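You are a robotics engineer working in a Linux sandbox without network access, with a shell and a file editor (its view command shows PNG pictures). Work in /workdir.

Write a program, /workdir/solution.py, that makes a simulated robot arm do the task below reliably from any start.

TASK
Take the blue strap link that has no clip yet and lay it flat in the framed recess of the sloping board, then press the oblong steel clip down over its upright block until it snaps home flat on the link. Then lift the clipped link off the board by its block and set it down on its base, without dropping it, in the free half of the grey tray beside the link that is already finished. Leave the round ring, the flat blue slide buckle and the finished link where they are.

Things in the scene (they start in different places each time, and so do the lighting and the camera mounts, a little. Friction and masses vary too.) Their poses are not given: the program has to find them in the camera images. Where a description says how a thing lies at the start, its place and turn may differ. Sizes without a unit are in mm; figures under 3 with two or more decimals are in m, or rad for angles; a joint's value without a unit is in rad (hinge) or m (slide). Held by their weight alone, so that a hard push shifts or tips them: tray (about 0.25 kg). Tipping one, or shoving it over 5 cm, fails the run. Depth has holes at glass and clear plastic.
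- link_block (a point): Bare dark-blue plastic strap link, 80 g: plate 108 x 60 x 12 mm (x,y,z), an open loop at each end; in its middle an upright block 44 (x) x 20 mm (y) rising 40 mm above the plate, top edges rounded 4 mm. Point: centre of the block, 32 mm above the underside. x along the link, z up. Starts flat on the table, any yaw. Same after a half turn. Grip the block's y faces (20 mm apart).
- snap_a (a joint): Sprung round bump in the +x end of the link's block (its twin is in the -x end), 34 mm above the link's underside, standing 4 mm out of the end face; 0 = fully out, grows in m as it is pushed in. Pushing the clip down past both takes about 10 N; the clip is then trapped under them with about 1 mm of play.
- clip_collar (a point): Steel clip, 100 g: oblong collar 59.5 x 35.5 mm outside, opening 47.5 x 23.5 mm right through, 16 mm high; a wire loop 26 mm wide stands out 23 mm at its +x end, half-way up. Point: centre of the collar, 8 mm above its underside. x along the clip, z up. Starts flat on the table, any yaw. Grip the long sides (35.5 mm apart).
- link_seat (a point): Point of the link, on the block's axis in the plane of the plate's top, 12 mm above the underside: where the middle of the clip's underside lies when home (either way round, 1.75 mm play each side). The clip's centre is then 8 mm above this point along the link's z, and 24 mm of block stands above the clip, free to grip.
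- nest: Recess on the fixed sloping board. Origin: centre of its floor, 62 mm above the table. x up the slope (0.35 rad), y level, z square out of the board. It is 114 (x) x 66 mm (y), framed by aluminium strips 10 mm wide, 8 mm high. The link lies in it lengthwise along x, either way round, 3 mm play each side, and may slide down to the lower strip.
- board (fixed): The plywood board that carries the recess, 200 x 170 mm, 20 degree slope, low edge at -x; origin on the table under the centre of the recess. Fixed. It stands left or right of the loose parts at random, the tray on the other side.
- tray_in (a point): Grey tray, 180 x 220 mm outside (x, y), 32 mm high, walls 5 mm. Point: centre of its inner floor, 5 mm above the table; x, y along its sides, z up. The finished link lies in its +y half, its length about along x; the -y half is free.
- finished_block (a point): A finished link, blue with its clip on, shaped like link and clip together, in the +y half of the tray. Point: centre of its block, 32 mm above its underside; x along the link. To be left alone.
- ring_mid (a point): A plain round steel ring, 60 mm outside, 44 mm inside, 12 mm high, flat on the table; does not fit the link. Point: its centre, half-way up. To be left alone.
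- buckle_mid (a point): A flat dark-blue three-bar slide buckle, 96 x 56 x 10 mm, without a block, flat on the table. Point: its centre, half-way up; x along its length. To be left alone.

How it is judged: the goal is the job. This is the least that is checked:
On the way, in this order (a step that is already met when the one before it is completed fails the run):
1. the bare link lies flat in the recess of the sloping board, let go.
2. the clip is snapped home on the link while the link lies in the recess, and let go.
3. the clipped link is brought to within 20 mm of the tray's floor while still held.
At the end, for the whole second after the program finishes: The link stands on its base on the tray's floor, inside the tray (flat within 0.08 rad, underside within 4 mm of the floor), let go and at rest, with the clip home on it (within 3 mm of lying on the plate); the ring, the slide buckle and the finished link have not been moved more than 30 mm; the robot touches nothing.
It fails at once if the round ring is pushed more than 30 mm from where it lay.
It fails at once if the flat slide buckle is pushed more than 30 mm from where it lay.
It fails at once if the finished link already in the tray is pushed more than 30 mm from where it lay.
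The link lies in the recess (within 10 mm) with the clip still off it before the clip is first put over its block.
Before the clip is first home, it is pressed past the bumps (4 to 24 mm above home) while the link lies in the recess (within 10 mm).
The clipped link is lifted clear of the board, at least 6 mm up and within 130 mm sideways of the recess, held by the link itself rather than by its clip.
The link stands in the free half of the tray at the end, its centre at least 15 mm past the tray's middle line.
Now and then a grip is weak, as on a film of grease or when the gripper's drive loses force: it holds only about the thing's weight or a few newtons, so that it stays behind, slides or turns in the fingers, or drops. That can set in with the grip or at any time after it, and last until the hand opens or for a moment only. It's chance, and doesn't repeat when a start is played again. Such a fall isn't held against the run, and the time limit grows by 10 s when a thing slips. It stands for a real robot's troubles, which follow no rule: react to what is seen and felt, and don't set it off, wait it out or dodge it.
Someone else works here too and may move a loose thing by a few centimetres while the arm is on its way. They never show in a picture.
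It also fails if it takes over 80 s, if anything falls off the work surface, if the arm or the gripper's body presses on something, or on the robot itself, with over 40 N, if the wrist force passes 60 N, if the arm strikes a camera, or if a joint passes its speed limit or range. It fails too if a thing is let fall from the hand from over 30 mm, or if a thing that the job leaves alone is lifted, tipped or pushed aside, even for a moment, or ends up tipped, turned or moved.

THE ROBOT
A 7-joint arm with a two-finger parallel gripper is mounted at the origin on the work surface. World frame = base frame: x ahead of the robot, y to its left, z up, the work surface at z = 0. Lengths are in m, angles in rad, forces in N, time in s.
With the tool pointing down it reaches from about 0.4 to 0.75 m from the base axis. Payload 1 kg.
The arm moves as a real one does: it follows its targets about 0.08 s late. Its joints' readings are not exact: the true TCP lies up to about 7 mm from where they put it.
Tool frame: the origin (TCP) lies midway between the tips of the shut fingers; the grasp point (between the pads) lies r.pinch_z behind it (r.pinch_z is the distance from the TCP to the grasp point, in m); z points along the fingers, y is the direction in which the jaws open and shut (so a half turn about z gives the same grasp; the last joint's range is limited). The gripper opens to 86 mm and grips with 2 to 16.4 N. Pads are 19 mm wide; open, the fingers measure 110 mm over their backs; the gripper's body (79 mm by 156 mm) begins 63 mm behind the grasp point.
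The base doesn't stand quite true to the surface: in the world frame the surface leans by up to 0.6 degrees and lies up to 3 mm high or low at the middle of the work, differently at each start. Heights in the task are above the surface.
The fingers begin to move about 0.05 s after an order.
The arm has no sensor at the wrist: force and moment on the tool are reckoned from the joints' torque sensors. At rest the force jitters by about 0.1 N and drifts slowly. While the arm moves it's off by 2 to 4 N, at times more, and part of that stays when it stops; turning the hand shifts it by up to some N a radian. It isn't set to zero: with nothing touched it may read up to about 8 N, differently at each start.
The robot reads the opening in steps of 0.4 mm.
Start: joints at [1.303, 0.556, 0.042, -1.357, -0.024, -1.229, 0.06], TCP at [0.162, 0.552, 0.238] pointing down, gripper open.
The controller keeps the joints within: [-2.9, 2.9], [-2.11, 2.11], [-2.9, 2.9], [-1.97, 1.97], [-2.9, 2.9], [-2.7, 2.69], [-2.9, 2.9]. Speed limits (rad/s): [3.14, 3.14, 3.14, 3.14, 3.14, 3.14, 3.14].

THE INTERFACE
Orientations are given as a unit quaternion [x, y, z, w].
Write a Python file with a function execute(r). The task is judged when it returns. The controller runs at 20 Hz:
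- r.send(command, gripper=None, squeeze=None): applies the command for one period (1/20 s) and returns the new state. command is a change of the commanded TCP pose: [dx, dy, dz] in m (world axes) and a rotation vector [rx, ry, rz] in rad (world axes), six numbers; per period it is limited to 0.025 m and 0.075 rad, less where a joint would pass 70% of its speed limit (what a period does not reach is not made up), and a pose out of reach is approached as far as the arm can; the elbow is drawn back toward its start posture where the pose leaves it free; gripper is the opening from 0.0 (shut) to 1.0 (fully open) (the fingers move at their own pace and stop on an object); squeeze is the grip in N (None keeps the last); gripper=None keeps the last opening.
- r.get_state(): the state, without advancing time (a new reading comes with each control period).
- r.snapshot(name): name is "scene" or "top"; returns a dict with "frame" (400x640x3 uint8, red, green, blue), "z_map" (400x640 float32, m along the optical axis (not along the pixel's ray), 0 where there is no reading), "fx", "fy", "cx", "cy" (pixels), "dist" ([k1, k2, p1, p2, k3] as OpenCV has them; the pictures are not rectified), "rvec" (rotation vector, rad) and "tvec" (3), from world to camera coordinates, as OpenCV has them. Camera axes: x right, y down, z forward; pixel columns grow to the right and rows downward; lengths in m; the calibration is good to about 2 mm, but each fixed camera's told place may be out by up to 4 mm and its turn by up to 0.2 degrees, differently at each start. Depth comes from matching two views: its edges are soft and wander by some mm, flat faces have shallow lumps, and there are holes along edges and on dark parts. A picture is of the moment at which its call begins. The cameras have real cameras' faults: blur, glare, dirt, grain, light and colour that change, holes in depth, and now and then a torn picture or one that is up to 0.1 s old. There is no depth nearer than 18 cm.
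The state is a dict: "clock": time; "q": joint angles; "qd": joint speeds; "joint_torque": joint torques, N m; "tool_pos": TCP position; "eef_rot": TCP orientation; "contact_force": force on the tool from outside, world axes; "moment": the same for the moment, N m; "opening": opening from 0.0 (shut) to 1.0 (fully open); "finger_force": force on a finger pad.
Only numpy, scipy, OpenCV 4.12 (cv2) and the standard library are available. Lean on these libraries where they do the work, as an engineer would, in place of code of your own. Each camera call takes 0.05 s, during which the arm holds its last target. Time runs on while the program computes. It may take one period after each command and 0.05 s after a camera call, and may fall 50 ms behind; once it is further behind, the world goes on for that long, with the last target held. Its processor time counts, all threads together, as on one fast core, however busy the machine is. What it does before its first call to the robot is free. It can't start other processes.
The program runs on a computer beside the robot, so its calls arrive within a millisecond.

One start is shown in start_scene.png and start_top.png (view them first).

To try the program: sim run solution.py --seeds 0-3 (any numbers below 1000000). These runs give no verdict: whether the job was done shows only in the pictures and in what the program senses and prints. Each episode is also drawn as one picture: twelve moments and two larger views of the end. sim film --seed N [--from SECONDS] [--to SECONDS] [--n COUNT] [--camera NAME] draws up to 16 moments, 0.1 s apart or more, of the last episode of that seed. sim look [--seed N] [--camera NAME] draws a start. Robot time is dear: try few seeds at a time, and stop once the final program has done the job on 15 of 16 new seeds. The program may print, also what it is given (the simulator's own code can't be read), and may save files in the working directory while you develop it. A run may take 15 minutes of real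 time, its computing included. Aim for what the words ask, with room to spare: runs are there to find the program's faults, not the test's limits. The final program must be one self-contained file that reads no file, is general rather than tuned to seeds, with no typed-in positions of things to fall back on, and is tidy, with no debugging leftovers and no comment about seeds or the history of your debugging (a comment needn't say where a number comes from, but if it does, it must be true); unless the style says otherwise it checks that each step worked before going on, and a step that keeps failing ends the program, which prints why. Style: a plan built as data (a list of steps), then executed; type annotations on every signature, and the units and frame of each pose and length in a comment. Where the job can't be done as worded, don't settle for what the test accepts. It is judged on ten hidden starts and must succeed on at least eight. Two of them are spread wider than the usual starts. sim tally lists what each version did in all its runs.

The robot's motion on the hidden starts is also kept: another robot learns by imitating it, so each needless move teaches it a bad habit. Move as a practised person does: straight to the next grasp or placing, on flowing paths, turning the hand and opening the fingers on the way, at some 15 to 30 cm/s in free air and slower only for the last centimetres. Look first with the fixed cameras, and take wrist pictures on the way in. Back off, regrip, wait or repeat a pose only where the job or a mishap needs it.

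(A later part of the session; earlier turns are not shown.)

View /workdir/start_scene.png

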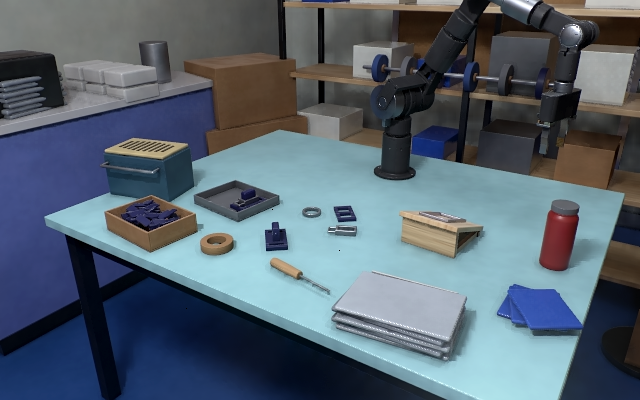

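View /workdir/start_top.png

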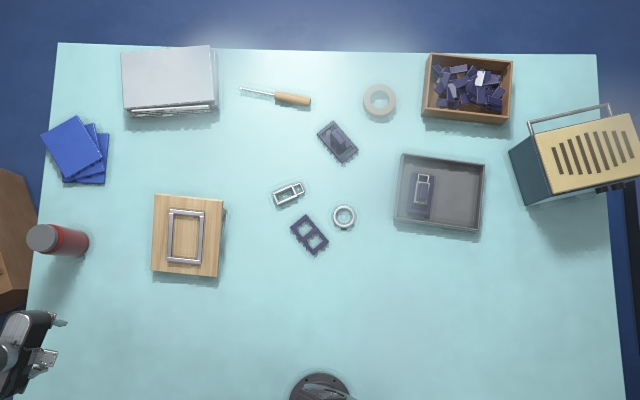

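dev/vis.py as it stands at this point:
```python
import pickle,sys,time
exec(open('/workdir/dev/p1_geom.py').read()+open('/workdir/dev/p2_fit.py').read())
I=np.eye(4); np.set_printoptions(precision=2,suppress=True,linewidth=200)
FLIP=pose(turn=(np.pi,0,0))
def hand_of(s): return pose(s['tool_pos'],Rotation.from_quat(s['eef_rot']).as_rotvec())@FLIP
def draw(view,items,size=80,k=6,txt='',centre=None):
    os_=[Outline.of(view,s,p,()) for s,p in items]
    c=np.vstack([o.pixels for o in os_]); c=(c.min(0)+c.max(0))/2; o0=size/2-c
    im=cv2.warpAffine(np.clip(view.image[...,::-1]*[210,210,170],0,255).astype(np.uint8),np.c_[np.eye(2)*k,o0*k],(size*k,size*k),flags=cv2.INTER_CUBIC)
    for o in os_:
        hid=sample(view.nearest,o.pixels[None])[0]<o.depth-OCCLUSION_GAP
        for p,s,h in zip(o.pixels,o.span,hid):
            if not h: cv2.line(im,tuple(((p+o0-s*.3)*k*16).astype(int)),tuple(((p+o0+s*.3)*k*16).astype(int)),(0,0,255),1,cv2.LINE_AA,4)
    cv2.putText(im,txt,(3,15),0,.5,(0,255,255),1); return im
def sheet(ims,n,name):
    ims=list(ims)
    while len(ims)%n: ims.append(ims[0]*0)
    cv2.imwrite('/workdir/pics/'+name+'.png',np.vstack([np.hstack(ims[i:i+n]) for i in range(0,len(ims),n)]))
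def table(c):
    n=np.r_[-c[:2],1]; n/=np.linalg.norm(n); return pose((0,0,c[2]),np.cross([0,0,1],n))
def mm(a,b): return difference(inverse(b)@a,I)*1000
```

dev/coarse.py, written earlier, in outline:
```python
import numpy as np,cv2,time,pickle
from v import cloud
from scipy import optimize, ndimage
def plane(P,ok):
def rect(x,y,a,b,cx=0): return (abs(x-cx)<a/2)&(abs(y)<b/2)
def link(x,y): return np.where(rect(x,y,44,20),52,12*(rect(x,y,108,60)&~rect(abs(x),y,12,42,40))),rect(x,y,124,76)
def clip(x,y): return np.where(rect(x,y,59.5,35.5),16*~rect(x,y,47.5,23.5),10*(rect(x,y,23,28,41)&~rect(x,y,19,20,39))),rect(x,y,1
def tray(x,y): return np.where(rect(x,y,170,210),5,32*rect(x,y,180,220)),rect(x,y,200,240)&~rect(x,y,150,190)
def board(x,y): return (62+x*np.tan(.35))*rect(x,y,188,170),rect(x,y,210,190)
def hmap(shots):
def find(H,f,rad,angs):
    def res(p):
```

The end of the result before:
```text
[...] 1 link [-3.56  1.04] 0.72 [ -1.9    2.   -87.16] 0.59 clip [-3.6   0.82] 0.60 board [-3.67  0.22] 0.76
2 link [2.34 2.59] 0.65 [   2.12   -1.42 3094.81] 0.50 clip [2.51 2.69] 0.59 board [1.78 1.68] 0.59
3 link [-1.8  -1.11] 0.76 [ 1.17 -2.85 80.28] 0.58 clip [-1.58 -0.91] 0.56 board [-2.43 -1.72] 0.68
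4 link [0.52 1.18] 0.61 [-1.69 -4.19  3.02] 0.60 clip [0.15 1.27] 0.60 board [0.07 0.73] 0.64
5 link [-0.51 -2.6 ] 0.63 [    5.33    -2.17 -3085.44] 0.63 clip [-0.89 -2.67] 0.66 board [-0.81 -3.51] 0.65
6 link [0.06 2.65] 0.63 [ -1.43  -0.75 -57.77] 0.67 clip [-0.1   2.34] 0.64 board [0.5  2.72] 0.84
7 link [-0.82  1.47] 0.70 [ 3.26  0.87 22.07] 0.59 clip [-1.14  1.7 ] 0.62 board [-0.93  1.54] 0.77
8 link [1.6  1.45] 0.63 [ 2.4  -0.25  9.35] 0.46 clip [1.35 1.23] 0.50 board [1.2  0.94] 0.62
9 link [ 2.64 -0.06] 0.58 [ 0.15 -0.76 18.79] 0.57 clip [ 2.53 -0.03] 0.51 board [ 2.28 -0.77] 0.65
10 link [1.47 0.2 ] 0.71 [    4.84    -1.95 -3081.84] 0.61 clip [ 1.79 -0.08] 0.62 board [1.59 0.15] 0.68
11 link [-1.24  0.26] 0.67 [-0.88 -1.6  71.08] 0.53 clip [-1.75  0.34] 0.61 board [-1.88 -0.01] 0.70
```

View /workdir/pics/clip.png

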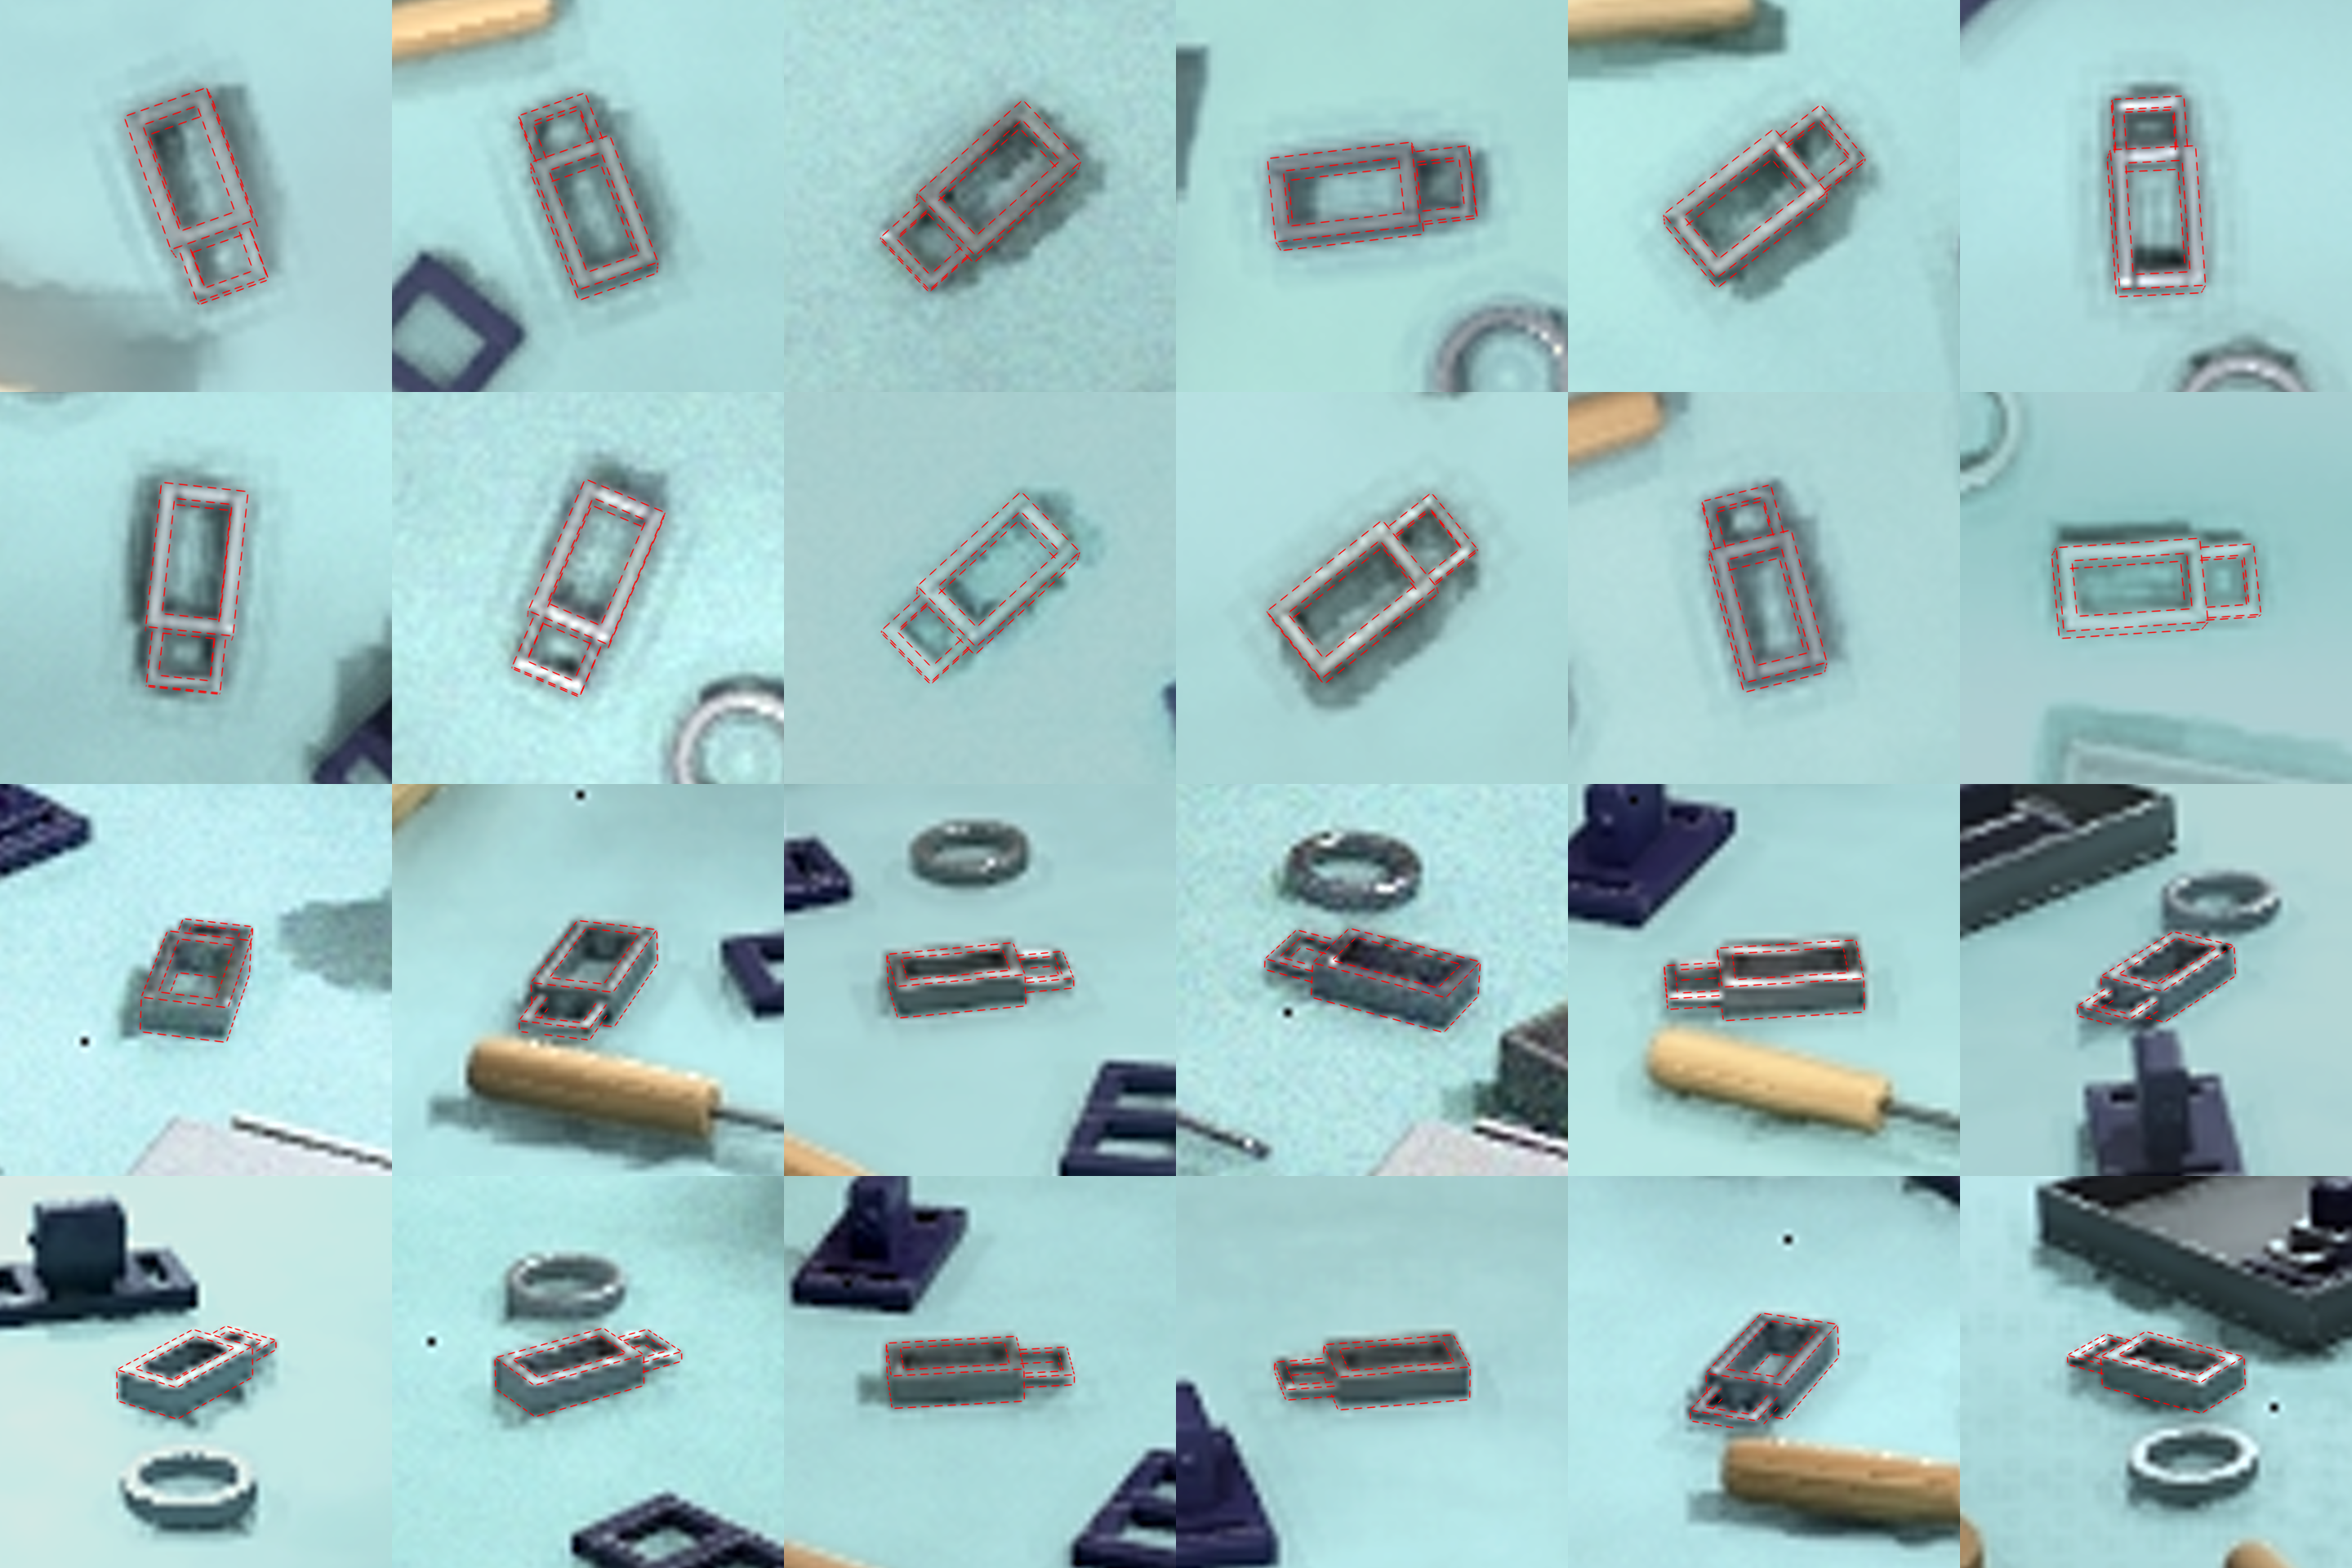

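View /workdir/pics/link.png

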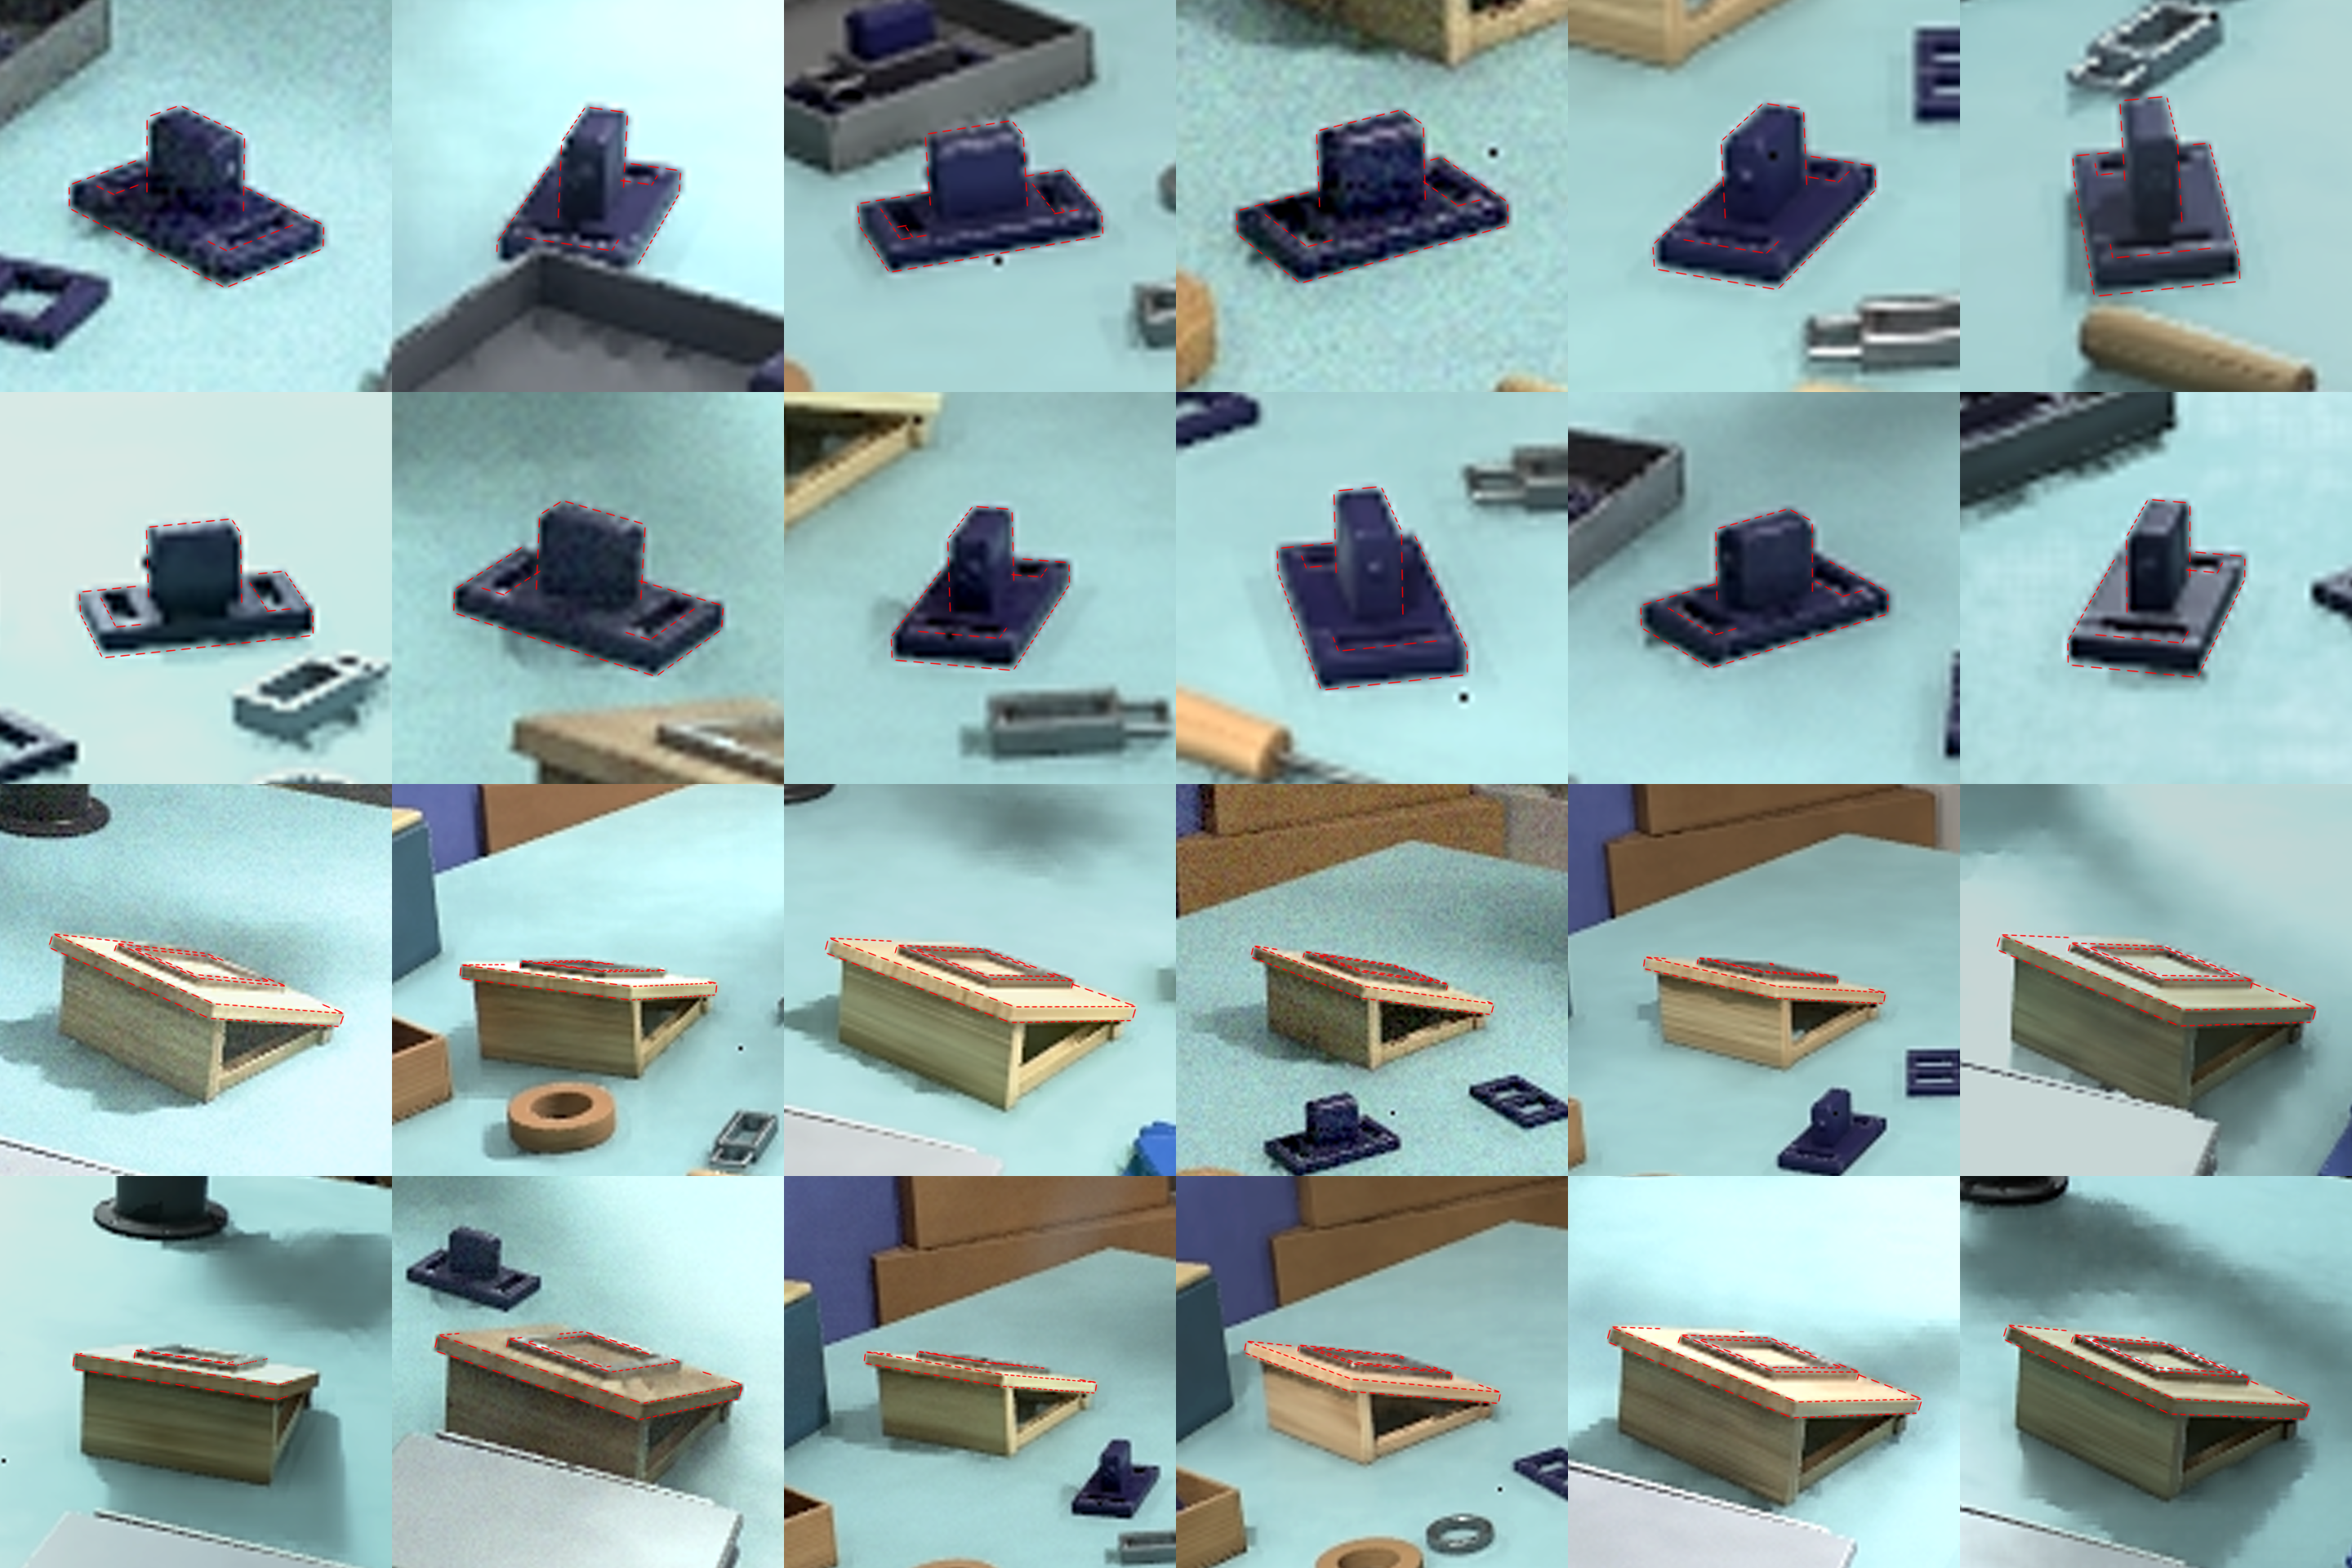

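```bash
cd /workdir; cat > dev/t3.py <<'E'
from vis import *
import coarse
st=pickle.load(open('data/fine.pk','rb')); D=[pickle.load(open('data/c%02d.pkl'%i,'rb')) for i in range(12)]
def reg(sh,placed):
    V=View(sh,I); C=inverse(V.to_camera); C[:3,3]=placed[0][1][:3,3]
    p=search([V],placed[0][0],[placed[0][1]],(.012,.012,.012)); C2=C.copy(); C2[:3,3]=p[:3,3]
    f=refine([V],[(S,inverse(C)@q) for S,q in placed],C2,(.005,.005,0,0,0,0)); u=V.project(np.array([f.where[:3,3],C[:3,3]]))[0]
    return u[0]-u[1],f.support,f.where@inverse(C)
if __name__=='__main__':
  for th,sh in ((12,0),(10,0),(9,0),(8,0),(10,.5),(12,.7)):
    N=Shape([box(-100+sh,100-sh,-85+sh,85-sh,-th,0),*frame(57,33,10,0,8)],ANY,ANY,piece=.012); o=[]
    for d,s in zip(D,st):
        f=refine([View(d['top'][0],I)],[(N,I)],s['board'],(.005,.005,0,0,0,.1))
        a=reg(d['scene'][0],[(LINK,s['link']),(CLIP,s['clip'])]); b=reg(d['scene'][0],[(N,f.where)]); o.append([*(b[0]-a[0]),b[1],f.support])
    print(th,sh,np.mean(o,0)*10,np.std(o,0)*10)
  sets=[]
  for fn in('x_629','x_531'):
    d=pickle.load(open(f'data/{fn}.pkl','rb')); T=table(d['c']); P={}
    for k,S in(('link',LINK),('clip',CLIP)):
        v=d['o'][k][0]; p0=T@pose((v[0],v[1],0),(0,0,v[2])); V=View(d['shots'][0]['top'],I)
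        p=search([V],S,[p0@pose(turn=(0,0,a+b)) for a in (0,-.08,.08) for b in (0,np.pi)],(.007,.007,0)); P[k]=refine([V],[(S,I)],p,(.005,.005,0,0,0,.1)).where
    C=reg(d['shots'][0]['scene'],[(LINK,P['link']),(CLIP,P['clip'])])[2]
    for s in d['shots'][1:]:
        if s['name']!='b': sets.append(dict(n=s['name'],V=[View(s['top'],I),View(s['scene'],C)],h=hand_of(s['state']),T=T,P=P))
  def run(par,srch=False):
    S=Shape(hand_prisms(*par),ANY); o=[]
    for s in sets:
        if srch: s['f']=search(s['V'],S,[s['h']],(.015,)*3)
        f=refine(s['V'],[(S,I)],s['f'],(.005,.005,.005,0,0,0)); o.append(f)
        if srch: s['f']=f.where
    return o,S
  par=np.array([21,76,17,80,152.]); run(par,True)
  for it in range(3):
    for j in range(4):
        c=[]
        for dlt in(-2,-1,-.5,0,.5,1,2):
            p=par.copy(); p[j]+=dlt*(1.5 if j==2 else 1); c.append((np.mean([f.support for f in run(p)[0]]),tuple(p)))
        par=np.array(max(c)[1])
    print(par,max(c)[0]); o,S=run(par,True)
  ims=[]
  for s,f in zip(sets,o):
    print(s['n'],difference(f.where,s['h'])[:3]*1000,'%.2f'%f.support,f.spread[:3]*1000,'height',(inverse(s['T'])@f.where)[2,3]*1000)
    ims+=[draw(V,[(S,f.where)],100,4,s['n']) for V in s['V']]
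  sheet(ims[2:18:1]+ims[22:24]+ims[28:30]+ims[34:38],6,'link')
E
python3 dev/t3.py
```

View /workdir/pics/link.png

```text
12 0 [-2.72 -4.29  6.87  5.69] [3.94 3.76 0.69 0.86]
10 0 [-3.28 -1.7   6.16  5.81] [3.72 3.67 0.48 0.85]
9 0 [-3.93 -0.67  5.43  5.87] [3.29 3.54 0.39 0.86]
8 0 [-4.44  2.84  4.8   5.93] [10.17  8.15  0.47  0.87]
10 0.5 [-3.17 -1.38  6.16  6.05] [3.78 3.58 0.49 0.98]
12 0.7 [-2.62 -3.91  6.92  5.98] [3.91 3.66 0.67 1.  ]
[ 22.  76.  17.  82. 152.] 0.6874710221304885
[ 22.    76.    16.25  83.   152.  ] 0.7036605338348676
[ 22.    76.    16.25  83.   152.  ] 0.7029090476465425
yaw1.9 [ 3.6  -4.59 18.06] 0.71 [0.59 1.24 1.11] height 92.55926280971359
yaw1.4 [ 4.48 -4.2  17.89] 0.75 [0.99 1.   0.79] height 92.91026985094754
yaw0.9 [ 5.29 -3.96 17.33] 0.74 [0.81 0.64 0.63] height 91.58079283362665
yaw0.4 [ 4.86 -3.81 16.93] 0.68 [0.6  0.62 0.6 ] height 92.09820371938889
yaw-0.1 [ 4.53 -4.37 18.2 ] 0.73 [0.56 0.76 0.65] height 91.67875857243286
yaw-0.6 [ 4.54 -3.77 18.14] 0.72 [0.5  1.09 0.86] height 91.96294082575334
yaw-1.1 [ 3.6 -4.1 18.8] 0.79 [0.53 1.13 1.14] height 91.7097446298507
above nest [-4.08 -3.55 16.93] 0.67 [0.6  0.89 0.78] height 138.92409911834673
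in nest [-4.28 -4.37 16.33] 0.72 [0.67 0.91 0.93] height 111.86118444463429
above link [ 3.77 -6.08 19.53] 0.71 [0.54 0.79 1.13] height 145.0487873237081
at link [ 3.73 -6.02 19.51] 0.72 [0.56 0.97 1.29] height 52.466768791407254
closed [ 5.62 -4.6  20.73] 0.76 [0.58 0.92 1.25] height 54.531508748511854
lifted [ 4.15 -6.7  18.01] 0.69 [0.54 0.78 1.2 ] height 164.45377240056064
above nest [ 2.89 -2.73 21.8 ] 0.60 [0.43 0.52 0.45] height 151.44222069984946
in nest [ 2.88 -2.65 21.2 ] 0.62 [0.44 0.52 0.46] height 127.60572097557993
open [ 3.05 -2.24 21.42] 0.65 [0.43 0.51 0.46] height 124.1883457814478
above clip [ 6.77 -5.1  15.27] 0.71 [0.53 1.22 1.26] height 112.02816246775168
clip closed [ 8.86 -2.7  17.79] 0.70 [0.59 1.77 1.45] height 11.037427666037821
above block [ 2.57 -2.52 21.66] 0.60 [0.42 0.52 0.44] height 161.26225116917442
pressed [ 2.77 -2.38 21.14] 0.65 [0.46 0.51 0.46] height 107.25658861299905
```

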